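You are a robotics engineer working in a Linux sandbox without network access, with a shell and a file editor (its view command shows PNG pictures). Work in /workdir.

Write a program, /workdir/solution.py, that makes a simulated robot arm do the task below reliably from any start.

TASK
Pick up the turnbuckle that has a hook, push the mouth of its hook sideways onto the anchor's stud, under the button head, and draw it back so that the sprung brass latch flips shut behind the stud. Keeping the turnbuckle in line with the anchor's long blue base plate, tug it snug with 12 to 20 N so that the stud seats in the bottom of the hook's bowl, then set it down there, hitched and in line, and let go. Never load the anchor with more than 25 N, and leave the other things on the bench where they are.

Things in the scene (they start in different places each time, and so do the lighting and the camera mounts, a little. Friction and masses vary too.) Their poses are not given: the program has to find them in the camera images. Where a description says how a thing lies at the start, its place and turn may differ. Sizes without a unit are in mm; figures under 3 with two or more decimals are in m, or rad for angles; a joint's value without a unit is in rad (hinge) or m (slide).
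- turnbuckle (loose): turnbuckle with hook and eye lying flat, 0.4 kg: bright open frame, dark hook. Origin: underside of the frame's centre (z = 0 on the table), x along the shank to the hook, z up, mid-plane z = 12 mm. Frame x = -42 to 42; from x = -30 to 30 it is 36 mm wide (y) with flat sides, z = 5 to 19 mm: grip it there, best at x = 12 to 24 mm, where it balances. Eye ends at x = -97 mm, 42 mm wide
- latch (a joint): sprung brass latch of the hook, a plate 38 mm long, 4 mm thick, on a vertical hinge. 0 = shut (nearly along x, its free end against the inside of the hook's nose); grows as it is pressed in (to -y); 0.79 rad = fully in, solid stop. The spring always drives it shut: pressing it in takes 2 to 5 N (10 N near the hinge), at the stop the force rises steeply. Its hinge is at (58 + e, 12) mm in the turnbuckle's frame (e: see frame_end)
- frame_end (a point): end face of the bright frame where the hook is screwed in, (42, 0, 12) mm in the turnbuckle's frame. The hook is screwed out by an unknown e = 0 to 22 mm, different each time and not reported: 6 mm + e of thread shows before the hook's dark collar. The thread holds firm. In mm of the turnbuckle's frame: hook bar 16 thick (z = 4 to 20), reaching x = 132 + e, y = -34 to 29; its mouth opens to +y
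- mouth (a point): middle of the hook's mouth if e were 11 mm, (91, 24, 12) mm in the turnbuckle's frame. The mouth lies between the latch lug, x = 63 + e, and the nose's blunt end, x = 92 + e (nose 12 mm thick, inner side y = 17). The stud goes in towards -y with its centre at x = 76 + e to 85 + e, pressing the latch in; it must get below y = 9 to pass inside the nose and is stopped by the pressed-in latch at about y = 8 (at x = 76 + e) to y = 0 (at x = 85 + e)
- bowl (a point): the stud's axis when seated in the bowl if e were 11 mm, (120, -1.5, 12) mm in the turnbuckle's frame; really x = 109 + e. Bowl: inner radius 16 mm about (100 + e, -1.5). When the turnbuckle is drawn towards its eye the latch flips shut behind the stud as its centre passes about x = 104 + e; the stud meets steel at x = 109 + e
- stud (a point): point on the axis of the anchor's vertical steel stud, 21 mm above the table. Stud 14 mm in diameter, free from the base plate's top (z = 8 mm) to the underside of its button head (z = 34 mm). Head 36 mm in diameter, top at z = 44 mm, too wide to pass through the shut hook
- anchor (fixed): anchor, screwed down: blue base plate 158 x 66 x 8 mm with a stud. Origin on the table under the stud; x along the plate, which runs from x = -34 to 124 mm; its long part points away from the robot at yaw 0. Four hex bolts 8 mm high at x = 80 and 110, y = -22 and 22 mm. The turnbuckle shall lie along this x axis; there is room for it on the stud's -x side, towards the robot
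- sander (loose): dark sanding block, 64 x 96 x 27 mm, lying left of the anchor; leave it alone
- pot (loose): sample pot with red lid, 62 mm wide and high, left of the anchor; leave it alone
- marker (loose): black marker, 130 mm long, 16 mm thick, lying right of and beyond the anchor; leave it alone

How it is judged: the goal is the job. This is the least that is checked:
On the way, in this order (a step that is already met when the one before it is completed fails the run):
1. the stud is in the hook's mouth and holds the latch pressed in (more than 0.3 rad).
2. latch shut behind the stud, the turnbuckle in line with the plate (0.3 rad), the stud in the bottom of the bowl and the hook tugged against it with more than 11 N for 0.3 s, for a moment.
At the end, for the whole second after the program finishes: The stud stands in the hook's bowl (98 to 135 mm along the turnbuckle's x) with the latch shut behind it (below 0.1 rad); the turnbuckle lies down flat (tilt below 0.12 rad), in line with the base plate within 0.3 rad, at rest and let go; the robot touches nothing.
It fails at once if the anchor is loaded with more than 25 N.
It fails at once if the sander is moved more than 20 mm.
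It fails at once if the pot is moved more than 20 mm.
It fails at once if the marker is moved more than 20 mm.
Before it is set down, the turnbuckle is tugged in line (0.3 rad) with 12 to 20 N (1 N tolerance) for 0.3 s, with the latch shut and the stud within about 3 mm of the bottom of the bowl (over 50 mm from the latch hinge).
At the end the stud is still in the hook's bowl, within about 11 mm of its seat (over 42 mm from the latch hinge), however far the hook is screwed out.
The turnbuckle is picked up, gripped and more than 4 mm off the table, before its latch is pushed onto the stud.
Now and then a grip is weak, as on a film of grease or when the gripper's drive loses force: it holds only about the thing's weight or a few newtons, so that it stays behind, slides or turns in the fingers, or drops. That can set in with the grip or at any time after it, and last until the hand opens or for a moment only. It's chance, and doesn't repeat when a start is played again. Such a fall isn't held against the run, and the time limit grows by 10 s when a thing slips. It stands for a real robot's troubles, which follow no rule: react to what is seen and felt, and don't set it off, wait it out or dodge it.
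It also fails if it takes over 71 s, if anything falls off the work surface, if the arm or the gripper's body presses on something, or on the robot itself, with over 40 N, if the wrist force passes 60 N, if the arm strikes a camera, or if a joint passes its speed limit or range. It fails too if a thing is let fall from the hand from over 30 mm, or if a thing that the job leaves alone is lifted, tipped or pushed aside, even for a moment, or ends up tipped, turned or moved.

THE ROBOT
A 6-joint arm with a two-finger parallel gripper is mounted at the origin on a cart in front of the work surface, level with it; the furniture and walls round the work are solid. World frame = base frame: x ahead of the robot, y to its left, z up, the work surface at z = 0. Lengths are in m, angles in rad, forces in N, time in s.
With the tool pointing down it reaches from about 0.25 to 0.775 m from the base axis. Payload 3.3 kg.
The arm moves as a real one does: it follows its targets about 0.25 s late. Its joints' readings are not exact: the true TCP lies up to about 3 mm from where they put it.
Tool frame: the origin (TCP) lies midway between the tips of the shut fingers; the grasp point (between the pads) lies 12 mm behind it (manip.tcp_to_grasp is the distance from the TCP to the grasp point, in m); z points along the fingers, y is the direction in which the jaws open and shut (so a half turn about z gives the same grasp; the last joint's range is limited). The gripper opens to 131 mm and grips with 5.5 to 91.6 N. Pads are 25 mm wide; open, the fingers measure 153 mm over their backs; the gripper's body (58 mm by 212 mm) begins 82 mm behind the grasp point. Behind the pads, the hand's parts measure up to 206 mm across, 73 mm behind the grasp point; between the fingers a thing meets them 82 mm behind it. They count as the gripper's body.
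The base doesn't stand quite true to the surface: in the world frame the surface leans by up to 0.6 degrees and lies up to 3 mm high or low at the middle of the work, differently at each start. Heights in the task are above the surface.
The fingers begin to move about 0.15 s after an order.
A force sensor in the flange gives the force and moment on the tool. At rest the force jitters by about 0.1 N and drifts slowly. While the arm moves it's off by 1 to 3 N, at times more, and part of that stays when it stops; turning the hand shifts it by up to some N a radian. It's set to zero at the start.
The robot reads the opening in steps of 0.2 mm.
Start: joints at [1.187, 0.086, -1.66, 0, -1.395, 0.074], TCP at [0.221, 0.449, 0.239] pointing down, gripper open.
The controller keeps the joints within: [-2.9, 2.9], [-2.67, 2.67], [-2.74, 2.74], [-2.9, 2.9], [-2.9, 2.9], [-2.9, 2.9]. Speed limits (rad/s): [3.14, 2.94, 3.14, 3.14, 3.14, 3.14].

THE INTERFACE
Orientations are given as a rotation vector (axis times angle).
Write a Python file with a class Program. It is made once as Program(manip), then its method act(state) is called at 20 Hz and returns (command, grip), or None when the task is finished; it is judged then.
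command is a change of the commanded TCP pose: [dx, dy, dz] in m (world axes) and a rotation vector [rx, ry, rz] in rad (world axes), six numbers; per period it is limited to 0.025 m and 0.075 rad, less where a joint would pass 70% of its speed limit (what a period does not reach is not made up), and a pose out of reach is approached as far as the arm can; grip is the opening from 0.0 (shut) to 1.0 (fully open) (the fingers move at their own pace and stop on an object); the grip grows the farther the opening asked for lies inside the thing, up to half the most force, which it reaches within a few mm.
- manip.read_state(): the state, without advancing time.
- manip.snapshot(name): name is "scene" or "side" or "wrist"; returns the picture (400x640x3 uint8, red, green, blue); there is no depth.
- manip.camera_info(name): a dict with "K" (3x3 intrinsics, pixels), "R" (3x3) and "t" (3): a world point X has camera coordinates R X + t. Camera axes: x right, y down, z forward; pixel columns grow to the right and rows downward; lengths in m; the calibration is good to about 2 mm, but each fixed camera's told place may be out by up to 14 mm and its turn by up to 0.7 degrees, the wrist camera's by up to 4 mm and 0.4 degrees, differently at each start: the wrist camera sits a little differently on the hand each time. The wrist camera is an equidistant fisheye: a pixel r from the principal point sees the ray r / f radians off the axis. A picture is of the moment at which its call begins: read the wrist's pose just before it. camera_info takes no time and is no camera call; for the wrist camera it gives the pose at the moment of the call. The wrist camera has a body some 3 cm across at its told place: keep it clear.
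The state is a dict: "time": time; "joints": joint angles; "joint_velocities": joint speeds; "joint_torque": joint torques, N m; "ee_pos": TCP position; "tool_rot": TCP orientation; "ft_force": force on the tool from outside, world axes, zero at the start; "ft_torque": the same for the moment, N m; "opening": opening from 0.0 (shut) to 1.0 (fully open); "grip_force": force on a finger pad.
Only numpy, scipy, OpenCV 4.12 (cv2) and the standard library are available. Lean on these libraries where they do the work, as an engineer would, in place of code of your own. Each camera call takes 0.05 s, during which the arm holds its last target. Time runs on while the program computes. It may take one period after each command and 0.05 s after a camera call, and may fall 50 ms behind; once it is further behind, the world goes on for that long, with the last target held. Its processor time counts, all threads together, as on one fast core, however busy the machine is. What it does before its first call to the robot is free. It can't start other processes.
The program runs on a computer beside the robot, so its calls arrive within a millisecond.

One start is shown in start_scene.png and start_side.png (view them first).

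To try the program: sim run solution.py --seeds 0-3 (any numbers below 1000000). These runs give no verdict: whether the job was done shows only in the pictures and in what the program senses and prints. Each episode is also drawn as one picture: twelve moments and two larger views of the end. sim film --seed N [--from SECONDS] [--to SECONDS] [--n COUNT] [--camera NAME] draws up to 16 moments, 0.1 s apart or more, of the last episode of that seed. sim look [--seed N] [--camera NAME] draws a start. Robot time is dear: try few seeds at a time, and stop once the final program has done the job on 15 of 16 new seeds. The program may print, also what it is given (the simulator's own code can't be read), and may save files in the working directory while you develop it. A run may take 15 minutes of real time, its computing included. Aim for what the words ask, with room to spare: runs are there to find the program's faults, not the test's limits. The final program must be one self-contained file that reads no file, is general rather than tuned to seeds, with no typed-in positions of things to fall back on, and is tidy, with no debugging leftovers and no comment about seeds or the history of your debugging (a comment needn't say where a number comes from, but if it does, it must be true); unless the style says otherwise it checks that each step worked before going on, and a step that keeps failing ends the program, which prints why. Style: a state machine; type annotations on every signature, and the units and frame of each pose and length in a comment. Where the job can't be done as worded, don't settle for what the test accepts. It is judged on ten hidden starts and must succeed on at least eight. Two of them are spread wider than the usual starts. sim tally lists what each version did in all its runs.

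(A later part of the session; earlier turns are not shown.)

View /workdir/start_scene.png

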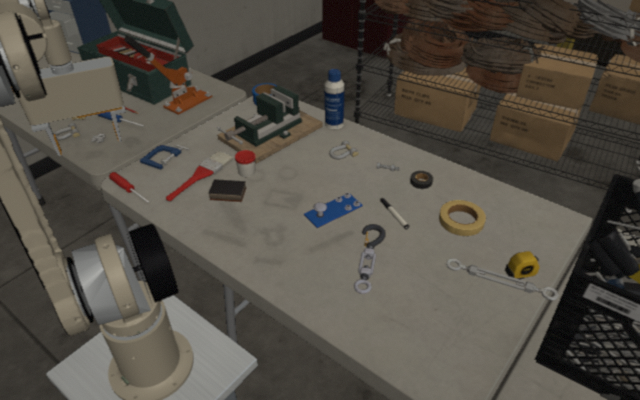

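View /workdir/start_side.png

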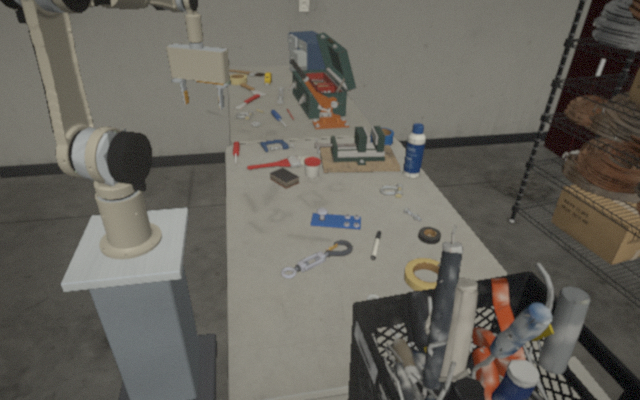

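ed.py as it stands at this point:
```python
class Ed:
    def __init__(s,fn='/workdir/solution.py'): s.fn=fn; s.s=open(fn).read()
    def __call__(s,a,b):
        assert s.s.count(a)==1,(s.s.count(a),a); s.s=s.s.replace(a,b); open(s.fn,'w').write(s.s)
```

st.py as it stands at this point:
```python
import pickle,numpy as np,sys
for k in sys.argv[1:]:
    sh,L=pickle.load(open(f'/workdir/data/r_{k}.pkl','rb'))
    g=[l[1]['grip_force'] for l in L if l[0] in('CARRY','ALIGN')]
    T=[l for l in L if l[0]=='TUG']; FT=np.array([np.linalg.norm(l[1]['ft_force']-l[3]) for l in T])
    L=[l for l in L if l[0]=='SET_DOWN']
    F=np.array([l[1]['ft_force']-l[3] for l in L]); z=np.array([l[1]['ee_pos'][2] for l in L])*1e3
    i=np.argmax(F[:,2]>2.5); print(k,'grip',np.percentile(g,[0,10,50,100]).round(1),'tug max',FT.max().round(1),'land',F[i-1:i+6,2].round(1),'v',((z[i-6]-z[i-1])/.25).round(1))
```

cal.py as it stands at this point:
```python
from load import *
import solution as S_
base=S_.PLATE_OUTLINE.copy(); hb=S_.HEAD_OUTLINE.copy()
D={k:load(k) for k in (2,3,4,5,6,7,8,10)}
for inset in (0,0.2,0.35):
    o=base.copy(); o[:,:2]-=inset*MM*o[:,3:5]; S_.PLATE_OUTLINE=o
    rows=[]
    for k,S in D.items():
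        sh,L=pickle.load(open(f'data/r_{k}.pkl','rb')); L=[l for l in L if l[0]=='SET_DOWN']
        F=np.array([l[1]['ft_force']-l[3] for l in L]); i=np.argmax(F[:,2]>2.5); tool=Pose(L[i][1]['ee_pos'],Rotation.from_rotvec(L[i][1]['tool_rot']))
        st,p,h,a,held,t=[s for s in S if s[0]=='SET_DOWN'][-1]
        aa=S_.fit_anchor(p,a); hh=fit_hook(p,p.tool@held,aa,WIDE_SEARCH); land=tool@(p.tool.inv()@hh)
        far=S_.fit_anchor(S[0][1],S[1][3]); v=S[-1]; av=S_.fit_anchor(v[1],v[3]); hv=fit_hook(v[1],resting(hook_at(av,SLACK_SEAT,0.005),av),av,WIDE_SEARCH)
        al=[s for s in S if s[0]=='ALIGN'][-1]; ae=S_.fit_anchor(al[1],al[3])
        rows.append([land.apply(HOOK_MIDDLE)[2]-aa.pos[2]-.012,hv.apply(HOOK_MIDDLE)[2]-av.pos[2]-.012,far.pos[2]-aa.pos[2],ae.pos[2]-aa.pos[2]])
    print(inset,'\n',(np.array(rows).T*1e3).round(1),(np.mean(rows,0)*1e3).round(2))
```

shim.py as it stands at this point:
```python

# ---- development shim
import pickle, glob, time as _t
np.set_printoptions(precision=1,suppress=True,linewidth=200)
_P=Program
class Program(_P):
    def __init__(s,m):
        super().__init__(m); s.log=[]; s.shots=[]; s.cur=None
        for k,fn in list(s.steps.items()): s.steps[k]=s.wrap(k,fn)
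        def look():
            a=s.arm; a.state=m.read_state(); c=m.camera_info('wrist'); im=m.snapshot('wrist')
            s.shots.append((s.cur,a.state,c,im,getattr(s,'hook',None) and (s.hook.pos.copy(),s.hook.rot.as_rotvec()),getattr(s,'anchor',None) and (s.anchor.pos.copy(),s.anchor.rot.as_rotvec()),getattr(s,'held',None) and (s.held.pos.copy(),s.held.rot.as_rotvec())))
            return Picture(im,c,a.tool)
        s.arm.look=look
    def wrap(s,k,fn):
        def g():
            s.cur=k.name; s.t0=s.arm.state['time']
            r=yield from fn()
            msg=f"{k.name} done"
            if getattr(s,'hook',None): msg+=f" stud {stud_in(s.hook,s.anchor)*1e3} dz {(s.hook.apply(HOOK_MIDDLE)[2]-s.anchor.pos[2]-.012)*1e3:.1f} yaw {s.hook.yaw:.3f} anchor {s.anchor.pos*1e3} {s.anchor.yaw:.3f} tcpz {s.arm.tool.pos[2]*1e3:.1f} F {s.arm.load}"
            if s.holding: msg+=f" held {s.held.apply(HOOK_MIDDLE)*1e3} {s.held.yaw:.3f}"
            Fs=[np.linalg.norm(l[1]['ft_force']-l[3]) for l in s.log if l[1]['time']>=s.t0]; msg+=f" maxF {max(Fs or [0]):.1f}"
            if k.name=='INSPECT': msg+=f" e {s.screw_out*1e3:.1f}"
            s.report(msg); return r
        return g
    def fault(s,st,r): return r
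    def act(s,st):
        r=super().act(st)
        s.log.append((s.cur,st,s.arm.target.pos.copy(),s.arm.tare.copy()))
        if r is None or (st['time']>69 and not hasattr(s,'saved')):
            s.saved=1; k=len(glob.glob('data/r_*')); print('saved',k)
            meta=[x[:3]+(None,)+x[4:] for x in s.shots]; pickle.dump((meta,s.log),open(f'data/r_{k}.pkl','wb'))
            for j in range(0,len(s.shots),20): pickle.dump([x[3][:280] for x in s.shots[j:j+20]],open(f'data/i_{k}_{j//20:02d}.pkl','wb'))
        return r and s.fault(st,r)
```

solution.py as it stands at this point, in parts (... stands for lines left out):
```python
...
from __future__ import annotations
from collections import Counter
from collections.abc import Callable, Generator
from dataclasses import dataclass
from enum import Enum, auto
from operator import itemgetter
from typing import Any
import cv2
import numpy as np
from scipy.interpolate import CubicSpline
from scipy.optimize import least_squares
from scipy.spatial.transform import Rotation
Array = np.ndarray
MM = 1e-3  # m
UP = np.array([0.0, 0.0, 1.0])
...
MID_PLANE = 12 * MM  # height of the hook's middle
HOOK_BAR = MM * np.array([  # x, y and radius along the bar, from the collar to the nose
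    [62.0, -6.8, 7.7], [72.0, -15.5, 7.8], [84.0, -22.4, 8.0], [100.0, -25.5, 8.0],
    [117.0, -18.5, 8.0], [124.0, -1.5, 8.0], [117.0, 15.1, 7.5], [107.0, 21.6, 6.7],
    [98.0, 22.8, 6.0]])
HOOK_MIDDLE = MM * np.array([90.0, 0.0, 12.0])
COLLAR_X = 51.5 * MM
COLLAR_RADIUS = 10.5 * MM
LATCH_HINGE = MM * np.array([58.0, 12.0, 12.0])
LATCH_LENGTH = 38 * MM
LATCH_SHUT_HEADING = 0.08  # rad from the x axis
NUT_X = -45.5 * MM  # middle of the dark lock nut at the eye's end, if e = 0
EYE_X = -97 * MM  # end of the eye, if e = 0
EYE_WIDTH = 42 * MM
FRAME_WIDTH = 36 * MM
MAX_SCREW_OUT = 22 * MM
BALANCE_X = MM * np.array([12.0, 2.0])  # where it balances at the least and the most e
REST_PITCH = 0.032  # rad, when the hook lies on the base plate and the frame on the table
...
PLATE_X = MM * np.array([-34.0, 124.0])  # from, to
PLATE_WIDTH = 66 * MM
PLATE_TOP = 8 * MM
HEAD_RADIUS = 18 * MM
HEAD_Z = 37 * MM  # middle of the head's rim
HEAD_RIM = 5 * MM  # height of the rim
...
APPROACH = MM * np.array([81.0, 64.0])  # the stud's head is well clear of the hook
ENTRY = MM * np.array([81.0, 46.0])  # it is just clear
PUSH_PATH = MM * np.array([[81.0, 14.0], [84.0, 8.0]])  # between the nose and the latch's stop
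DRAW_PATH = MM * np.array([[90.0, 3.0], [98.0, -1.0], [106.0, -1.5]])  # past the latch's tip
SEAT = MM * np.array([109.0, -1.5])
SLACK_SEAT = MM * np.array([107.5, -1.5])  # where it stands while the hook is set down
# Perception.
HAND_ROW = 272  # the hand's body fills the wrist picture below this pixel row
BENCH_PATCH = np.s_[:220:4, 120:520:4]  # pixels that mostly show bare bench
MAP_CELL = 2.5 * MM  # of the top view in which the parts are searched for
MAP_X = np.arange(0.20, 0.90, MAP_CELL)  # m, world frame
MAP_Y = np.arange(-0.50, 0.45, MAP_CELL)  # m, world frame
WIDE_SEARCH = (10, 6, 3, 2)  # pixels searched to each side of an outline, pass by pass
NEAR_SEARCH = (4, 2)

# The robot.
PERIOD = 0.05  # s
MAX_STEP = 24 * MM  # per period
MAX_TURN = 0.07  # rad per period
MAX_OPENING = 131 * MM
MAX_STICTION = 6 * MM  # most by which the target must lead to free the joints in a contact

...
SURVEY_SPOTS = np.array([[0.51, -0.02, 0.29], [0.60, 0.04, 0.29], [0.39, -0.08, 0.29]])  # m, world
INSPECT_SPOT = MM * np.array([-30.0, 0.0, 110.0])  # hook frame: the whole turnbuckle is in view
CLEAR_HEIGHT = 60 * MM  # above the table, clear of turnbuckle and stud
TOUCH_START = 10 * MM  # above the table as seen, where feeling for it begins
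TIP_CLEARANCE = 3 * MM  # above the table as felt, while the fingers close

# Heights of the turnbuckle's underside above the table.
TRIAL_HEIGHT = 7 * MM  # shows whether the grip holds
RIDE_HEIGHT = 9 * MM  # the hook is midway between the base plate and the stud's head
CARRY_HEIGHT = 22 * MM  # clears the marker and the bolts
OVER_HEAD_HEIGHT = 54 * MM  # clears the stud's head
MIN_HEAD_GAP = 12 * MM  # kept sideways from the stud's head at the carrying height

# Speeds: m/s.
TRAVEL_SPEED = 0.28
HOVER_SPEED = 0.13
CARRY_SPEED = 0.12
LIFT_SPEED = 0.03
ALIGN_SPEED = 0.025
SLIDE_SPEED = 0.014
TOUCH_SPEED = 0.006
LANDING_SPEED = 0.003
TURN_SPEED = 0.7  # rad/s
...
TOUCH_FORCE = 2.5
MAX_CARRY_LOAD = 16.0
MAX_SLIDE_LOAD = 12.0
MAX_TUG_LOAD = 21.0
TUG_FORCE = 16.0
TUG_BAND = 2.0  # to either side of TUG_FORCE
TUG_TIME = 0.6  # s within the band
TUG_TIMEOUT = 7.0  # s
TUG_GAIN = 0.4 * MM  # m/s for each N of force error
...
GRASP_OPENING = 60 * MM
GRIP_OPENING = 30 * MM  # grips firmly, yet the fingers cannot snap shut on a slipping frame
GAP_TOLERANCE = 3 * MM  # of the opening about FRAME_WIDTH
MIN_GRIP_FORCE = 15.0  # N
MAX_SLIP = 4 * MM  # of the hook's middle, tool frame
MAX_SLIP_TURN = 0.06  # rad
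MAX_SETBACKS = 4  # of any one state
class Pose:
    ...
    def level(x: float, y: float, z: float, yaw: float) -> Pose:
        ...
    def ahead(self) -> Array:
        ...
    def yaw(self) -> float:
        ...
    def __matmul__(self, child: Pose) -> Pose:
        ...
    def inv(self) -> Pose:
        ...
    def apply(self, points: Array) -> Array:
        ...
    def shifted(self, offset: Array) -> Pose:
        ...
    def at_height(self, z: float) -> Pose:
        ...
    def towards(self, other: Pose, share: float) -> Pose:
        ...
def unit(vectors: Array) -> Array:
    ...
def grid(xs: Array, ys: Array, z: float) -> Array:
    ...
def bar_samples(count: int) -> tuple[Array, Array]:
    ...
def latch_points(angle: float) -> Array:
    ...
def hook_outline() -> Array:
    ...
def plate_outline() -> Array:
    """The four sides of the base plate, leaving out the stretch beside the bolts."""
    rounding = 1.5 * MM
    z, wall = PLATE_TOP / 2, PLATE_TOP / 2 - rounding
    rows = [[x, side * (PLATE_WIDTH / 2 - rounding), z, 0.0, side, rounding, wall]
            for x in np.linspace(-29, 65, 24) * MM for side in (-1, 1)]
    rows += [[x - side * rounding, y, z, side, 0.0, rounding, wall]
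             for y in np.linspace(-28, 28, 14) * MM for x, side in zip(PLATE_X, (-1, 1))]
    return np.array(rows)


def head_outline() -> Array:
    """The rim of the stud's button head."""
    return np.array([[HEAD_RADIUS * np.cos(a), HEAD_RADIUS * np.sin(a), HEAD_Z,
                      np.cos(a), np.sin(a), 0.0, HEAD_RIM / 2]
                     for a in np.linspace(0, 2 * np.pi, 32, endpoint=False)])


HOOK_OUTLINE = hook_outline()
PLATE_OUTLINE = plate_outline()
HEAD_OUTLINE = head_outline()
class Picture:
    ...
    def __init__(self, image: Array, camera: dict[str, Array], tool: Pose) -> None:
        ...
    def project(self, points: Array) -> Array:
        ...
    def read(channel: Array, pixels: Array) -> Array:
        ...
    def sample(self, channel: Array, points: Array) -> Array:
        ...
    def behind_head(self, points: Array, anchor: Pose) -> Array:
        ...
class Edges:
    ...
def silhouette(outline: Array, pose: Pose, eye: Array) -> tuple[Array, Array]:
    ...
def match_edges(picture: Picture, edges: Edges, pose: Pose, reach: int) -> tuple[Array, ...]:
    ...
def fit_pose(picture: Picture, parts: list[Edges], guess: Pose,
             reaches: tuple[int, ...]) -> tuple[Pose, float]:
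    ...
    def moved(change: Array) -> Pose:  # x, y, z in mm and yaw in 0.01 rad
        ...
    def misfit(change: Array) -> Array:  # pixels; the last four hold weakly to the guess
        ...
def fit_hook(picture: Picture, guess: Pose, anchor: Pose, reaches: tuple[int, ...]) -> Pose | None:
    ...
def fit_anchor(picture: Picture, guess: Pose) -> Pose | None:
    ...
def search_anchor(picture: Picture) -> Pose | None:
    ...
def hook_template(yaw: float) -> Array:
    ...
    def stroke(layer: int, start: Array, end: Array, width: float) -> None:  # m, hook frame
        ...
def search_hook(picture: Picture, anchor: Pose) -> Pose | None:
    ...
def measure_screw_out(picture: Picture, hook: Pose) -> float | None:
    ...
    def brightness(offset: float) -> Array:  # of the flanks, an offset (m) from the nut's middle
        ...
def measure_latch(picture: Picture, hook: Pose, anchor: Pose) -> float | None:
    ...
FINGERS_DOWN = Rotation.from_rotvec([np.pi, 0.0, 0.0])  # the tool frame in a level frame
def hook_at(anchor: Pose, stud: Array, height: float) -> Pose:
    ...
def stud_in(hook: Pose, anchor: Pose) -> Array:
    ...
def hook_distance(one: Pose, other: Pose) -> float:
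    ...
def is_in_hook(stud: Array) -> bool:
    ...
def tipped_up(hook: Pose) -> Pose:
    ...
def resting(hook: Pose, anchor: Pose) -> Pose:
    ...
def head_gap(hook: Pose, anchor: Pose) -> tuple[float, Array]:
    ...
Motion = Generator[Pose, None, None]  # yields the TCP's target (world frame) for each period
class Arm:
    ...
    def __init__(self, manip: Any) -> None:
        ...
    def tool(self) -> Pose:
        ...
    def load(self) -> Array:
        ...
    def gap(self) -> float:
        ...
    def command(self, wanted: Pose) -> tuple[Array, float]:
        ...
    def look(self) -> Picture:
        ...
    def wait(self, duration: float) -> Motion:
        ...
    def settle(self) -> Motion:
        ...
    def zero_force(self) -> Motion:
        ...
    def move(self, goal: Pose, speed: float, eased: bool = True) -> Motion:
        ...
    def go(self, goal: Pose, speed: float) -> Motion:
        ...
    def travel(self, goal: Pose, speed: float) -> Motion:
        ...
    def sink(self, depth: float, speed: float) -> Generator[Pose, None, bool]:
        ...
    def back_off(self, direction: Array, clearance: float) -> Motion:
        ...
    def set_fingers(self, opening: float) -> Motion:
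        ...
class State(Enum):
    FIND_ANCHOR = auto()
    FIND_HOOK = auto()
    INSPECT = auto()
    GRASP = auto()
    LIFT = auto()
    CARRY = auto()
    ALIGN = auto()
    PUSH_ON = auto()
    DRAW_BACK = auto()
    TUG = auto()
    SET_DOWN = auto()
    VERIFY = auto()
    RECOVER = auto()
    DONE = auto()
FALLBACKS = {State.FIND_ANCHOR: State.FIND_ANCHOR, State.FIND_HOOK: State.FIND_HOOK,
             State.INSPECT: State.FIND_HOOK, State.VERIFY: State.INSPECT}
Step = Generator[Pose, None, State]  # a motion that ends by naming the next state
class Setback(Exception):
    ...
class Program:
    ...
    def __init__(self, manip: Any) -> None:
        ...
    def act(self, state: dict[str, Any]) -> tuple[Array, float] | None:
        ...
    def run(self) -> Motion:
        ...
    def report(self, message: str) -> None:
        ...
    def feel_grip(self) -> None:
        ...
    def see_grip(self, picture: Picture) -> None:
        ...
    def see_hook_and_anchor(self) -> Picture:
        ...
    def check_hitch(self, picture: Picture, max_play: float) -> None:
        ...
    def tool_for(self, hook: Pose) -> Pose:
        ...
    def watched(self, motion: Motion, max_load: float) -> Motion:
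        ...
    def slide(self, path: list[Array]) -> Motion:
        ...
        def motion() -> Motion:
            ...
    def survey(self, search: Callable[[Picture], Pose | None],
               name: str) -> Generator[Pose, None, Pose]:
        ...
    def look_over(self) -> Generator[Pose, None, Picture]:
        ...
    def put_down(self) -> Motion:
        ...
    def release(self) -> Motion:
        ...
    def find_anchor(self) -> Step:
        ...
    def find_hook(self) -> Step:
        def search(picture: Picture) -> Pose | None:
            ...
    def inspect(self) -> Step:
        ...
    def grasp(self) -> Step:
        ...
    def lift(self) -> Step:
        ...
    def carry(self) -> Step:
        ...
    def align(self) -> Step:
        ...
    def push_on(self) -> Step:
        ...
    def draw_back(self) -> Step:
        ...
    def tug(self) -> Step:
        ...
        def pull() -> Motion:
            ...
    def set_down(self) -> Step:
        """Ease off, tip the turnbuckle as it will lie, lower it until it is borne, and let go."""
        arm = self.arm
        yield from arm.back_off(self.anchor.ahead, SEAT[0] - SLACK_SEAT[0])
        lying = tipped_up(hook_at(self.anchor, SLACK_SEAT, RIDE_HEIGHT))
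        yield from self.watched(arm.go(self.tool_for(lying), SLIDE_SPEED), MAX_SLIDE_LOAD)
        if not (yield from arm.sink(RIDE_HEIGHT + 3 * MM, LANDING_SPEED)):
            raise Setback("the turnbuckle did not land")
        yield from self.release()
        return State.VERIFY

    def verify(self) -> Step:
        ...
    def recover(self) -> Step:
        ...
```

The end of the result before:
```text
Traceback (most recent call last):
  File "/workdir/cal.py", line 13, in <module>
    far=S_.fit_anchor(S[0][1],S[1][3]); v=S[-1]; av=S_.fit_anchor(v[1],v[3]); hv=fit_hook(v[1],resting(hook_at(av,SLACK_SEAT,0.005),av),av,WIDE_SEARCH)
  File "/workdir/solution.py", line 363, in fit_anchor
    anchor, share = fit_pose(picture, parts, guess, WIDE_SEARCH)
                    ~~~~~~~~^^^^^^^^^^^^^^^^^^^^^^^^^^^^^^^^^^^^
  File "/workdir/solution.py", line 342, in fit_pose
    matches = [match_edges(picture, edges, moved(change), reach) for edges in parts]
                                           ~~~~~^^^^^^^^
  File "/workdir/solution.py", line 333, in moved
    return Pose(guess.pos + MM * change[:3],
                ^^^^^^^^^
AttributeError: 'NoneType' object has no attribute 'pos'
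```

```bash
cd /workdir; sed -i 's/S_.fit_anchor(S\[0\]\[1\],S\[1\]\[3\])/S_.search_anchor(S[0][1])/' cal.py; python3 cal.py
```

```text
0 
 [[ 6.8  6.1  7.3  6.7  6.7  5.2  6.7  6.5]
 [ 5.7  6.   8.   6.8  7.3  6.5  7.6  6. ]
 [-4.4 -6.2 -3.8 -3.8 -6.9 -3.6 -6.1 -3.8]
 [-1.2 -1.1 -1.2 -0.7 -1.  -0.9 -1.2 -1.3]] [ 6.51  6.73 -4.85 -1.07]
0.2 
 [[ 5.7  5.1  6.2  5.7  5.7  4.2  5.8  5.5]
 [ 4.2  4.4  6.4  5.3  5.8  4.9  6.   4.6]
 [-4.1 -5.8 -4.  -3.3 -6.6 -3.3 -6.  -3.7]
 [-1.2 -1.  -1.3 -0.7 -0.9 -0.9 -1.2 -1.4]] [ 5.5   5.21 -4.59 -1.08]
0.35 
 [[ 4.9  4.3  5.4  4.9  5.   3.5  5.   4.8]
 [ 2.9  3.3  5.   4.1  4.5  3.6  4.8  3.3]
 [-3.8 -5.4 -4.  -2.8 -6.3 -3.1 -5.8 -3.5]
 [-1.2 -1.1 -1.3 -0.8 -0.8 -0.9 -1.1 -1.5]] [ 4.74  3.94 -4.34 -1.09]
```

```bash
cd /workdir; python3 - <<'E'
s=open('cal.py').read()
s=s.replace("for inset in (0,0.2,0.35):","for inset,wall,hz,hr in ((.35,2.5,37,18),(.35,1.5,37,18),(.35,.5,37,18),(.35,2.5,38,18),(.35,2.5,36,18),(.35,2.5,37,17.7),(.2,1.5,37,17.7)):")
s=s.replace("S_.PLATE_OUTLINE=o","o[:,6]=wall*MM; S_.PLATE_OUTLINE=o; h=hb.copy(); h[:,2]=hz*MM; h[:,:2]*=hr/18; S_.HEAD_OUTLINE=h")
s=s.replace("ae.pos[2]-aa.pos[2]]","ae.pos[2]-aa.pos[2],ae.pos[1]-aa.pos[1],fit_pose(al[1],[Edges(o,al[1].blueness,.12),Edges(S_.HEAD_OUTLINE,al[1].red,.12)],ae,(2,))[1]/1e3]")
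s=s.replace("print(inset,'\\n',(np.array(rows).T*1e3).round(1),","print(inset,wall,hz,hr,")
open('cal.py','w').write(s)
E
python3 cal.py
```

```text
0.35 2.5 37 18 [ 4.74  3.94 -4.34 -1.09  0.68  0.64]
0.35 1.5 37 18 [ 3.95  3.08 -3.19 -0.35  0.34  0.6 ]
0.35 0.5 37 18 [ 2.79  2.04 -2.3   0.32 -0.04  0.58]
0.35 2.5 38 18 [ 4.92  4.04 -4.15 -1.07  0.73  0.62]
0.35 2.5 36 18 [ 4.52  3.69 -4.47 -1.13  0.64  0.67]
0.35 2.5 37 17.7 [ 4.56  3.58 -4.3  -1.06  0.63  0.7 ]
0.2 1.5 37 17.7 [ 4.54  3.81 -3.57 -0.32  0.47  0.7 ]
```

```bash
cd /workdir; python3 - <<'E'
from ed import Ed
rep=Ed()
rep('''    rounding = 1.5 * MM
    z, wall = PLATE_TOP / 2, PLATE_TOP / 2 - rounding
    rows = [[x, side * (PLATE_WIDTH / 2 - rounding), z, 0.0, side, rounding, wall]
            for x in np.linspace(-29, 65, 24) * MM for side in (-1, 1)]
    rows += [[x - side * rounding, y, z, side, 0.0, rounding, wall]
''','''    z, rounding, wall = PLATE_TOP / 2, 1.5 * MM, 1.5 * MM
    inset = rounding + EDGE_INSET
    rows = [[x, side * (PLATE_WIDTH / 2 - inset), z, 0.0, side, rounding, wall]
            for x in np.linspace(-29, 65, 24) * MM for side in (-1, 1)]
    rows += [[x - side * inset, y, z, side, 0.0, rounding, wall]
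''')
rep('''    return np.array([[HEAD_RADIUS * np.cos(a), HEAD_RADIUS * np.sin(a), HEAD_Z,
''','''    radius = HEAD_RADIUS - EDGE_INSET
    return np.array([[radius * np.cos(a), radius * np.sin(a), HEAD_Z,
''')
rep('''NEAR_SEARCH = (4, 2)
''','''NEAR_SEARCH = (4, 2)
EDGE_INSET = 0.22 * MM  # the anchor's shaded edges show this far inside their true places
''')
rep('''TRIAL_HEIGHT = 7 * MM''','''LANDING_HEIGHT = 6 * MM  # at the bowl, just above where it rests on the base plate
TRIAL_HEIGHT = 7 * MM''')
rep('''        lying = tipped_up(hook_at(self.anchor, SLACK_SEAT, RIDE_HEIGHT))
        yield from self.watched(arm.go(self.tool_for(lying), SLIDE_SPEED), MAX_SLIDE_LOAD)
        if not (yield from arm.sink(RIDE_HEIGHT + 3 * MM, LANDING_SPEED)):
''','''        for height in (RIDE_HEIGHT, LANDING_HEIGHT):  # the joints break loose before it lands
            lying = tipped_up(hook_at(self.anchor, SLACK_SEAT, height))
            yield from self.watched(arm.go(self.tool_for(lying), SLIDE_SPEED), MAX_SLIDE_LOAD)
        if not (yield from arm.sink(LANDING_HEIGHT + 3 * MM, LANDING_SPEED)):
''')
E
cat solution.py shim.py > dev.py; rm data/i_[2-8]_*; sim run dev.py --seeds 20-23 | cut -c1-200 | grep -v "FIND_\|LIFT done\|CARRY done\|lies hitched"; python3 st.py 11 12 13 14
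```

```text
seed 20: ran (33.45 s, 0.25 s of it while the program computed)
  peaks (forces smoothed over 0.04 s; joint_speed as a share of its limit): {'wrist_N': 17.36, 'joint_speed': 0.3}
  printed:
      5.8 s  INSPECT done stud [156.8 150.8] dz 1.3 yaw 0.498 anchor [510.1  61.9  -1.7] 0.023 tcpz 110.1 F [2.6 0.1 0.1] maxF 5.9 e 11.0
     10.8 s  GRASP done stud [156.3 150. ] dz 2.4 yaw 0.497 anchor [510.1  61.9  -1.7] 0.023 tcpz 3.3 F [-0.1 -0.  -4.6] held [83.6  0.  -9.4] 0.001 maxF 13.2
     16.8 s  ALIGN done stud [81.1 45.4] dz 9.3 yaw 0.024 anchor [511.4  62.1  -0.8] 0.024 tcpz 11.0 F [0.1 0.1 0.1] held [83.6  0.1 -9.5] 0.002 maxF 2.7
     20.7 s  PUSH_ON done stud [85.   7.6] dz 8.9 yaw 0.022 anchor [511.9  61.7  -1. ] 0.025 tcpz 10.5 F [-1.3 -3.7 -0.7] held [83.5  0.2 -9.5] 0.003 maxF 4.1
     23.4 s  DRAW_BACK done stud [105.5  -1.8] dz 9.2 yaw 0.026 anchor [512.   61.7  -0.5] 0.025 tcpz 10.7 F [ 0.3  0.2 -0.3] held [83.6  0.1 -9.9] 0.000 maxF 4.0
     27.0 s  tugged snug with 15.5 N
     27.0 s  TUG done stud [109.   -2.3] dz 10.8 yaw 0.024 anchor [512.   61.7  -0.5] 0.025 tcpz 12.2 F [15.6 -0.2 -3.2] held [83.6  0.1 -9.1] 0.002 maxF 15.7
     31.0 s  SET_DOWN done stud [107.5  -1.7] dz 3.3 yaw 0.025 anchor [512.   61.7  -0.5] 0.025 tcpz 36.2 F [-0.3  0.8  4. ] maxF 15.9
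     32.1 s  VERIFY done stud [107.6  -1.9] dz 4.2 yaw 0.021 anchor [512.2  62.2  -2.1] 0.025 tcpz 109.8 F [-0.1  0.4  4.1] maxF 5.8
    saved 12
seed 21: ran (32.77 s, 0.28 s of it while the program computed)
  peaks (forces smoothed over 0.04 s; joint_speed as a share of its limit): {'wrist_N': 17.38, 'joint_speed': 0.3}
  printed:
      5.5 s  INSPECT done stud [ 96.4 177.9] dz 3.5 yaw 0.297 anchor [594.3 107.7  -4. ] 0.161 tcpz 108.9 F [ 0.2 -0.6  0.3] maxF 3.1 e 17.0
     10.4 s  GRASP done stud [ 96.8 177.2] dz 4.3 yaw 0.299 anchor [594.3 107.7  -4. ] 0.161 tcpz 4.0 F [-0.5  0.4 -4.8] held [85.9  0.2 -8.2] -0.002 maxF 10.2
     16.1 s  ALIGN done stud [81.  45.7] dz 9.1 yaw 0.165 anchor [594.2 107.9  -0.6] 0.163 tcpz 12.2 F [ 0.  -0.1 -0.1] held [86.   0.2 -8.3] -0.002 maxF 0.9
     20.0 s  PUSH_ON done stud [85.1  7.7] dz 8.6 yaw 0.164 anchor [594.8 107.5  -0.1] 0.164 tcpz 12.2 F [-0.7 -3.8 -0.1] held [85.9  0.3 -8.4] 0.001 maxF 4.2
     22.7 s  DRAW_BACK done stud [105.6  -1.8] dz 9.3 yaw 0.165 anchor [594.9 107.6   0. ] 0.166 tcpz 12.8 F [ 0.   0.1 -0.5] held [85.9  0.2 -8.5] -0.001 maxF 4.3
     26.2 s  tugged snug with 15.3 N
     26.2 s  TUG done stud [109.   -2.1] dz 11.1 yaw 0.165 anchor [594.9 107.6  -0. ] 0.168 tcpz 14.4 F [15.1  2.4 -3.2] held [86.   0.2 -7.7] -0.001 maxF 15.6
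     30.3 s  SET_DOWN done stud [107.6  -1.7] dz 3.4 yaw 0.168 anchor [594.9 107.6  -0. ] 0.168 tcpz 38.9 F [ 0.5 -0.   4.5] maxF 15.8
     31.4 s  VERIFY done stud [107.4  -1.8] dz 3.1 yaw 0.170 anchor [595.3 107.7  -0.8] 0.167 tcpz 110.5 F [-0.   0.4  4.1] maxF 5.6
    saved 11
seed 22: ran (34.97 s, 0.27 s of it while the program computed)
  peaks (forces smoothed over 0.04 s; joint_speed as a share of its limit): {'wrist_N': 17.0, 'joint_speed': 0.32}
  printed:
      7.9 s  INSPECT done stud [168.6  90.6] dz 2.3 yaw 0.364 anchor [686.2 -24.5  -7.3] -0.197 tcpz 106.8 F [-0.7  1.3  0.4] maxF 3.1 e 17.0
     12.7 s  GRASP done stud [169.3  89.7] dz 3.0 yaw 0.367 anchor [686.2 -24.5  -7.3] -0.197 tcpz 1.0 F [-0.6 -0.6 -3.4] held [85.5  0.3 -6.8] -0.003 maxF 10.0
     18.3 s  ALIGN done stud [81.1 45.4] dz 9.0 yaw -0.199 anchor [683.5 -22.5  -5.9] -0.198 tcpz 8.5 F [0.3 0.2 0.1] held [85.5  0.3 -6.6] -0.002 maxF 1.1
     22.4 s  PUSH_ON done stud [85.1  7.4] dz 8.6 yaw -0.198 anchor [683.9 -23.2  -5.4] -0.197 tcpz 8.6 F [-2.4 -2.5 -0.8] held [85.5  0.4 -6.7] -0.003 maxF 4.3
     25.0 s  DRAW_BACK done stud [105.7  -1.6] dz 9.5 yaw -0.198 anchor [684.1 -23.   -5.3] -0.198 tcpz 9.1 F [0.4 0.2 0.2] held [85.5  0.3 -7. ] -0.003 maxF 3.9
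     28.4 s  tugged snug with 14.4 N
     28.4 s  TUG done stud [109.1  -2. ] dz 11.3 yaw -0.199 anchor [684.2 -23.1  -5.2] -0.196 tcpz 10.6 F [14.1 -3.1 -2.3] held [85.6  0.3 -6.4] -0.002 maxF 15.7
     32.5 s  SET_DOWN done stud [107.4  -1.7] dz 5.7 yaw -0.197 anchor [684.2 -23.1  -5.2] -0.196 tcpz 35.1 F [0.5 0.7 5.1] maxF 14.9
     33.6 s  VERIFY done stud [107.6  -1.8] dz 5.6 yaw -0.198 anchor [684.9 -22.8  -6.5] -0.198 tcpz 107.3 F [ 0.2 -0.   4.4] maxF 5.5
    saved 14
seed 23: ran (34.58 s, 0.28 s of it while the program computed)
  peaks (forces smoothed over 0.04 s; joint_speed as a share of its limit): {'wrist_N': 17.71, 'joint_speed': 0.3}
  printed:
      5.4 s  INSPECT done stud [ 11.  286.5] dz 3.2 yaw -0.269 anchor [656.1 198.1  -0.1] -0.232 tcpz 114.6 F [-2.5 -5.   0.4] maxF 6.7 e 1.5
     10.8 s  GRASP done stud [ 10.8 286.9] dz 4.9 yaw -0.269 anchor [656.1 198.1  -0.1] -0.232 tcpz 5.6 F [-0.2  0.4 -3.9] held [ 79.2   0.5 -11.2] 0.000 maxF 9.1
     17.5 s  ALIGN done stud [81.1 45.6] dz 9.2 yaw -0.226 anchor [657.8 196.5   2.7] -0.225 tcpz 12.6 F [-0.  -0.2  0.1] held [ 79.2   0.5 -11.1] 0.002 maxF 0.8
     21.4 s  PUSH_ON done stud [84.1  8. ] dz 9.5 yaw -0.226 anchor [658.2 196.2   2.6] -0.225 tcpz 12.9 F [-1.8 -3.6  0.1] held [ 79.2   0.6 -11.1] 0.002 maxF 4.2
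     24.0 s  DRAW_BACK done stud [105.8  -2. ] dz 9.0 yaw -0.229 anchor [658.2 196.    3.3] -0.224 tcpz 12.8 F [ 0.7 -0.3 -0.2] held [ 79.2   0.6 -11.5] 0.004 maxF 4.4
     27.3 s  tugged snug with 14.6 N
     27.3 s  TUG done stud [109.   -2.1] dz 10.4 yaw -0.228 anchor [658.2 196.    3.3] -0.224 tcpz 14.1 F [14.2 -3.6 -2. ] held [ 79.3   0.6 -10.8] 0.003 maxF 15.6
     32.1 s  SET_DOWN done stud [107.6  -1.7] dz 1.7 yaw -0.224 anchor [658.2 196.    3.3] -0.224 tcpz 38.8 F [-0.9  0.7  4.3] maxF 14.7
     33.2 s  VERIFY done stud [107.4  -1.9] dz 3.0 yaw -0.226 anchor [658.3 196.1   2.1] -0.223 tcpz 112.0 F [-0.1 -0.   4.3] maxF 5.8
    saved 13
seed 20 drawn, picture: /workdir/pics/film_19_20.png
seed 21 drawn, picture: /workdir/pics/film_19_21.png
seed 22 drawn, picture: /workdir/pics/film_19_22.png
seed 23 drawn, picture: /workdir/pics/film_19_23.png
4 run
11 grip [45.8 45.8 45.8 45.8] tug max 15.6 land [1.4 4.7 6.3 6.7 6.7 6.4 4.5] v 3.5
12 grip [45.8 45.8 45.8 45.8] tug max 15.7 land [1.  4.5 7.5 8.3 8.1 8.2 5. ] v 2.9
13 grip [45.8 45.8 45.8 45.8] tug max 15.6 land [0.9 3.6 4.4 4.5 4.4 4.5 4.9] v 3.2
14 grip [45.8 45.8 45.8 45.8] tug max 15.7 land [1.8 4.3 4.9 5.3 5.5 5.4 5.1] v 2.8
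```

```bash
cd /workdir; for s in $(seq 100 147); do sim look --seed $s | awk -v s=$s '{print s,$2}'; done > looks.txt; python3 -c "
import cv2,numpy as np
ims=[]
for l in open('looks.txt'):
    s,f=l.split(); im=cv2.imread(f)[130:340,190:510].copy(); cv2.putText(im,s,(2,205),0,0.5,(0,255,255)); ims.append(im)
cv2.imwrite('m.png',np.vstack([np.hstack(ims[i*6:i*6+6]) for i in range(8)]))"
```

View /workdir/m.png

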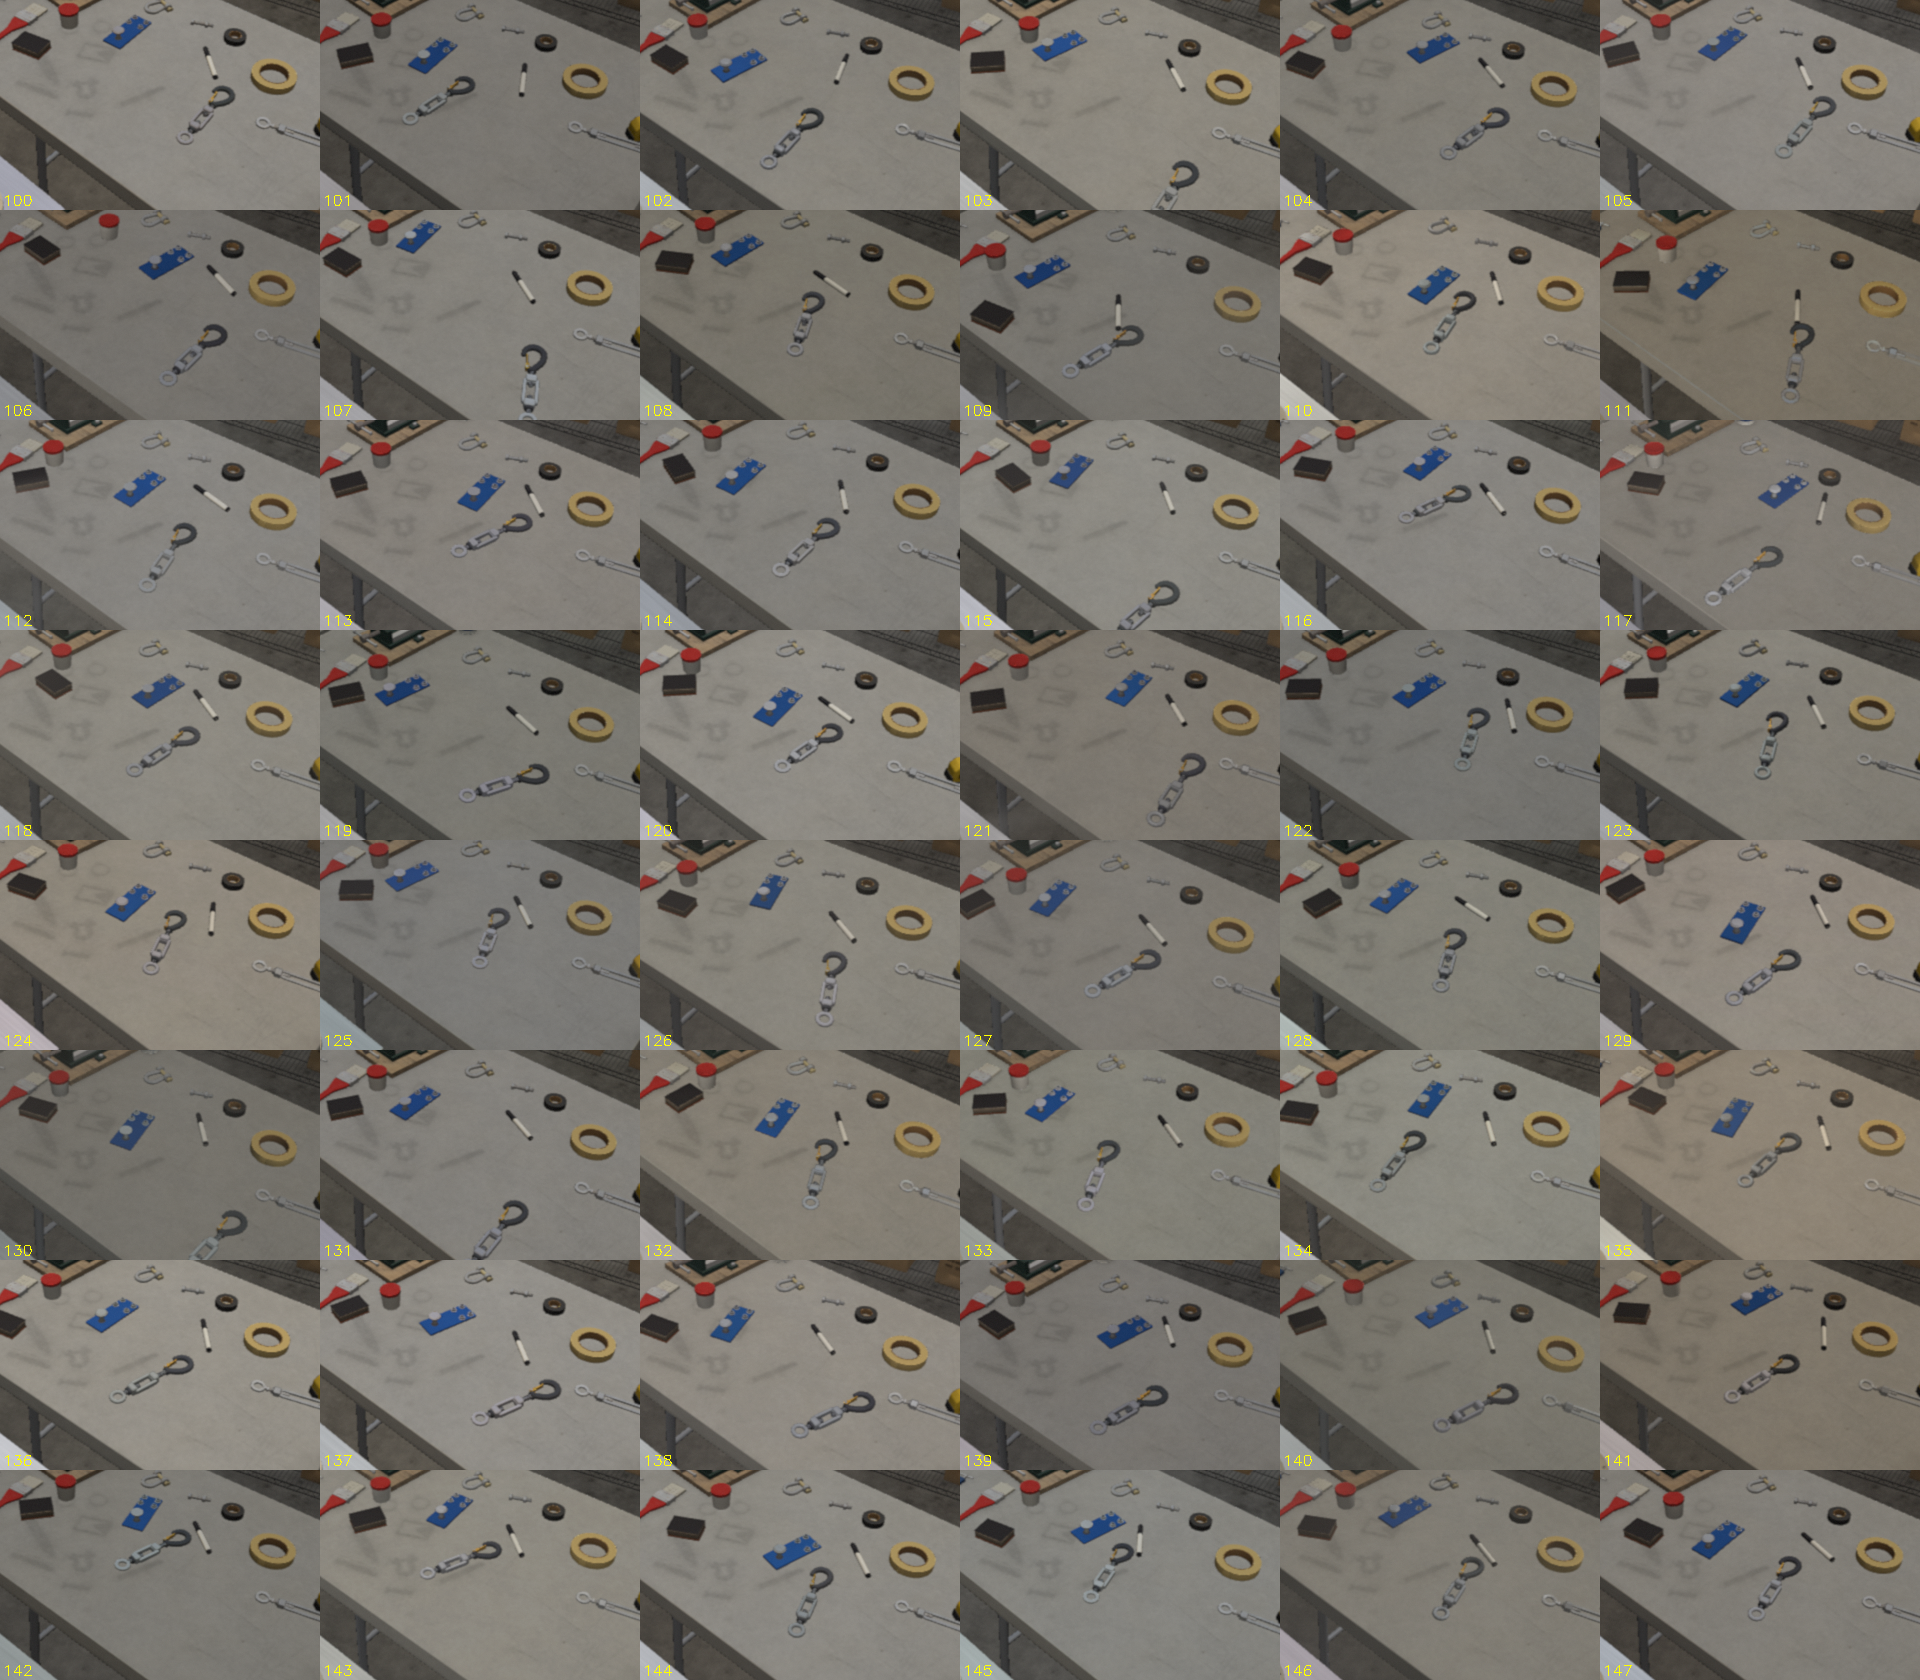

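```bash
cd /workdir; python3 - <<'E'
from ed import Ed
rep=Ed('/workdir/shim.py')
rep("s.cur=None\n","s.cur=None; s.m=m; s.first=[m.snapshot('scene'),m.snapshot('side')]\n")
rep("            meta=","            np.save(f'data/ba_{k}.npy',np.array(s.first+[s.m.snapshot('scene'),s.m.snapshot('side')]))\n            meta=")
E
cat solution.py shim.py > dev.py; rm data/i_*; for s in 109 142 103 119; do sim run dev.py --seeds $s | cut -c1-200 | grep -v "FIND_ANCHOR done\|LIFT done\|lies hitched\|DRAW_BACK done\|SET_DOWN done\|1 run"; done
```

```text
seed 109: ran (47.85 s, 0.25 s of it while the program computed)
  peaks (forces smoothed over 0.04 s; joint_speed as a share of its limit): {'wrist_N': 40.34, 'joint_speed': 0.3}
  printed:
      3.1 s  FIND_HOOK done stud [ 31.7 351.8] dz 7.8 yaw -0.174 anchor [518.1 197.4  -4.1] -0.133 tcpz 290.4 F [0.7 1.2 0.2] maxF 1.5
      6.2 s  INSPECT done stud [ 33.8 350.2] dz 6.4 yaw -0.174 anchor [518.1 197.4  -4.1] -0.133 tcpz 114.7 F [1.3 1.4 0.1] maxF 3.4 e 13.0
     11.3 s  GRASP done stud [ 35.9 353.3] dz 7.1 yaw -0.169 anchor [518.1 197.4  -4.1] -0.133 tcpz 5.7 F [ 0.6  0.1 -4.5] held [84.3  3.3 -9.3] -0.005 maxF 14.6
     16.7 s  CARRY done stud [80.6 65.9] dz 29.1 yaw -0.134 anchor [518.1 197.4  -4.1] -0.133 tcpz 27.6 F [-0.2 -0.5  0.4] held [84.3  3.3 -9.4] -0.005 maxF 1.9
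     17.9 s  ALIGN failed: the hook has slipped 7 mm in the fingers
     20.1 s  RECOVER done stud [79.  47.5] dz 5.1 yaw -0.129 anchor [517.6 197.   -2.5] -0.124 tcpz 48.5 F [0.7 1.9 3.9] maxF 44.4
     21.1 s  INSPECT done stud [73.4 58.6] dz 1.4 yaw -0.236 anchor [518.5 196.6  -3.8] -0.128 tcpz 112.1 F [-0.2  0.6  4.3] maxF 5.5 e 18.0
     25.9 s  GRASP done stud [73.3 57.6] dz 2.9 yaw -0.248 anchor [518.5 196.6  -3.8] -0.128 tcpz 3.1 F [ 0.4 -0.3 -4.1] held [85.9  2.6 -8. ] 0.012 maxF 12.7
     28.8 s  CARRY done stud [81.4 63.4] dz 24.9 yaw -0.122 anchor [518.5 196.6  -3.8] -0.128 tcpz 25.1 F [-0.4 -0.   0.7] held [85.8  2.5 -8. ] 0.018 maxF 1.3
     30.8 s  ALIGN done stud [80.8 45.2] dz 8.9 yaw -0.132 anchor [517.7 196.5  -1.3] -0.125 tcpz 11.3 F [-0.1 -0.1 -0.2] held [85.8  2.5 -8.2] 0.023 maxF 1.3
     35.0 s  PUSH_ON done stud [84.1  7.9] dz 9.4 yaw -0.121 anchor [518.  196.2  -1.5] -0.128 tcpz 13.0 F [-1.6 -3.5 -0.5] held [86.1  2.9 -6.9] -0.007 maxF 4.3
     40.9 s  tugged snug with 15.3 N
     40.9 s  TUG done stud [109.1  -2.6] dz 10.7 yaw -0.125 anchor [518.2 196.   -0.6] -0.127 tcpz 14.4 F [15.2 -2.2 -3.2] held [86.4  2.8 -6.9] -0.005 maxF 16.0
     46.4 s  VERIFY done stud [106.4  -2.7] dz 3.1 yaw -0.133 anchor [519.  195.8  -2.1] -0.129 tcpz 109.6 F [0.2 0.3 3.2] maxF 4.3
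    saved 15
seed 109 drawn, picture: /workdir/pics/film_20_109.png
seed 142: ran (32.61 s, 0.26 s of it while the program computed)
  peaks (forces smoothed over 0.04 s; joint_speed as a share of its limit): {'wrist_N': 16.69, 'joint_speed': 0.3}
  printed:
      3.1 s  FIND_HOOK done stud [ 50.  129.9] dz -0.9 yaw -0.234 anchor [658.8  58.8  -5. ] 0.286 tcpz 290.4 F [ 2.1 -1.2  0.2] maxF 2.9
      5.5 s  INSPECT done stud [ 50.4 130. ] dz 0.7 yaw -0.233 anchor [658.8  58.8  -5. ] 0.286 tcpz 105.2 F [ 2.3 -2.   0.7] maxF 4.3 e 17.5
     10.5 s  GRASP done stud [ 50.5 131. ] dz 1.4 yaw -0.230 anchor [658.8  58.8  -5. ] 0.286 tcpz 0.5 F [-0.1  0.2 -5.1] held [86.9  0.9 -8. ] -0.003 maxF 9.4
     13.9 s  CARRY done stud [80.7 64.3] dz 23.9 yaw 0.283 anchor [658.8  58.8  -5. ] 0.286 tcpz 22.8 F [-0.7  1.2  0.6] held [86.9  0.9 -8. ] -0.003 maxF 2.0
     15.7 s  ALIGN done stud [80.9 45.8] dz 9.7 yaw 0.285 anchor [658.8  56.1  -2.1] 0.285 tcpz 11.5 F [ 0.  -0.1  0.2] held [86.9  0.9 -8. ] -0.003 maxF 1.5
     19.6 s  PUSH_ON done stud [84.3  7.8] dz 9.7 yaw 0.283 anchor [659.3  55.9  -2. ] 0.287 tcpz 11.2 F [-0.5 -3.8 -0. ] held [86.8  1.  -8.4] -0.003 maxF 4.1
     25.9 s  tugged snug with 15.4 N
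     25.9 s  TUG done stud [108.9  -1.3] dz 12.2 yaw 0.285 anchor [659.3  56.1  -2.3] 0.287 tcpz 13.2 F [15.1  4.3 -2.5] held [87.   0.9 -7.7] -0.004 maxF 15.5
     31.2 s  VERIFY done stud [107.4  -1.6] dz 3.1 yaw 0.281 anchor [659.2  56.7  -3.1] 0.286 tcpz 107.0 F [ 0.3 -0.   4.1] maxF 5.6
    saved 16
seed 142 drawn, picture: /workdir/pics/film_21_142.png
seed 103: ran (38.75 s, 0.3 s of it while the program computed)
  peaks (forces smoothed over 0.04 s; joint_speed as a share of its limit): {'wrist_N': 17.19, 'joint_speed': 0.3}
  printed:
      3.1 s  FIND_HOOK done stud [290.9 525.3] dz -2.3 yaw 0.132 anchor [592.5 179.4  -5.6] -0.199 tcpz 290.4 F [-1.5 -1.1 -0.3] maxF 2.0
      7.3 s  INSPECT done stud [288.2 520.1] dz -0.3 yaw 0.126 anchor [592.5 179.4  -5.6] -0.199 tcpz 102.9 F [-0.8 -0.8  0. ] maxF 3.1 e 3.0
     12.2 s  GRASP done stud [290.2 519.8] dz 0.2 yaw 0.130 anchor [592.5 179.4  -5.6] -0.199 tcpz -1.6 F [-0.3 -0.  -1.8] held [79.6  1.4 -8.2] -0.004 maxF 11.9
     20.1 s  CARRY done stud [81.  64.3] dz 22.2 yaw -0.199 anchor [592.5 179.4  -5.6] -0.199 tcpz 20.5 F [-0.5 -0.3  0.3] held [79.6  1.5 -8.1] -0.004 maxF 2.2
     21.9 s  ALIGN done stud [81.1 45.8] dz 9.4 yaw -0.194 anchor [593.9 179.   -4.8] -0.195 tcpz 8.5 F [-0.1 -0.   0. ] held [79.6  1.5 -8.1] -0.003 maxF 1.0
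     25.9 s  PUSH_ON done stud [84.5  7.6] dz 9.0 yaw -0.195 anchor [594.3 178.4  -4.4] -0.194 tcpz 8.3 F [-1.7 -3.   0.2] held [79.6  1.6 -8.3] -0.004 maxF 3.9
     31.6 s  tugged snug with 15.0 N
     31.6 s  TUG done stud [109.   -2.1] dz 11.2 yaw -0.196 anchor [594.5 178.5  -4.4] -0.195 tcpz 10.3 F [14.6 -3.4 -3.1] held [79.7  1.6 -7.7] -0.002 maxF 15.5
     37.3 s  VERIFY done stud [107.4  -2. ] dz 2.9 yaw -0.195 anchor [594.5 178.5  -5.1] -0.192 tcpz 104.9 F [-0.2  0.5  3.5] maxF 4.6
    saved 17
seed 103 drawn, picture: /workdir/pics/film_22_103.png
seed 119: ran (36.13 s, 0.28 s of it while the program computed)
  peaks (forces smoothed over 0.04 s; joint_speed as a share of its limit): {'wrist_N': 17.22, 'joint_speed': 0.3}
  printed:
      3.1 s  FIND_HOOK done stud [-144.5  434.6] dz 0.8 yaw -0.481 anchor [530.1 214.8  -3.3] -0.215 tcpz 290.4 F [-2.1 -2.9  0.1] maxF 3.5
      6.2 s  INSPECT done stud [-139.6  431.9] dz -0.7 yaw -0.475 anchor [530.1 214.8  -3.3] -0.215 tcpz 108.4 F [-2.9 -3.1  0.5] maxF 5.4 e 12.5
     11.1 s  GRASP done stud [-137.7  433.5] dz 0.4 yaw -0.470 anchor [530.1 214.8  -3.3] -0.215 tcpz 0.0 F [ 0.5  0.3 -1.6] held [84.8  0.9 -9.1] -0.005 maxF 11.0
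     17.7 s  CARRY done stud [80.6 64.9] dz 22.4 yaw -0.216 anchor [530.1 214.8  -3.3] -0.215 tcpz 22.1 F [ 0.2 -0.3  0.5] held [84.8  0.9 -8.9] -0.005 maxF 2.8
     19.6 s  ALIGN done stud [81.1 45.5] dz 9.3 yaw -0.212 anchor [532.5 214.4  -1.3] -0.210 tcpz 11.0 F [-0.  -0.1 -0. ] held [84.8  0.9 -8.9] -0.003 maxF 1.0
     23.5 s  PUSH_ON done stud [84.3  7.8] dz 9.0 yaw -0.210 anchor [532.8 213.9  -0.9] -0.209 tcpz 10.6 F [-1.5 -3.  -0.5] held [84.7  1.  -9.4] -0.002 maxF 3.6
     29.2 s  tugged snug with 15.3 N
     29.2 s  TUG done stud [109.1  -2.4] dz 10.7 yaw -0.209 anchor [533.1 213.8  -1.2] -0.208 tcpz 12.2 F [14.8 -3.9 -2.7] held [84.9  0.9 -8.6] -0.002 maxF 15.8
     34.7 s  VERIFY done stud [107.7  -1.7] dz 4.6 yaw -0.215 anchor [533.1 213.8  -2.3] -0.209 tcpz 106.6 F [0.1 0.1 4.3] maxF 5.6
    saved 18
seed 119 drawn, picture: /workdir/pics/film_23_119.png
```

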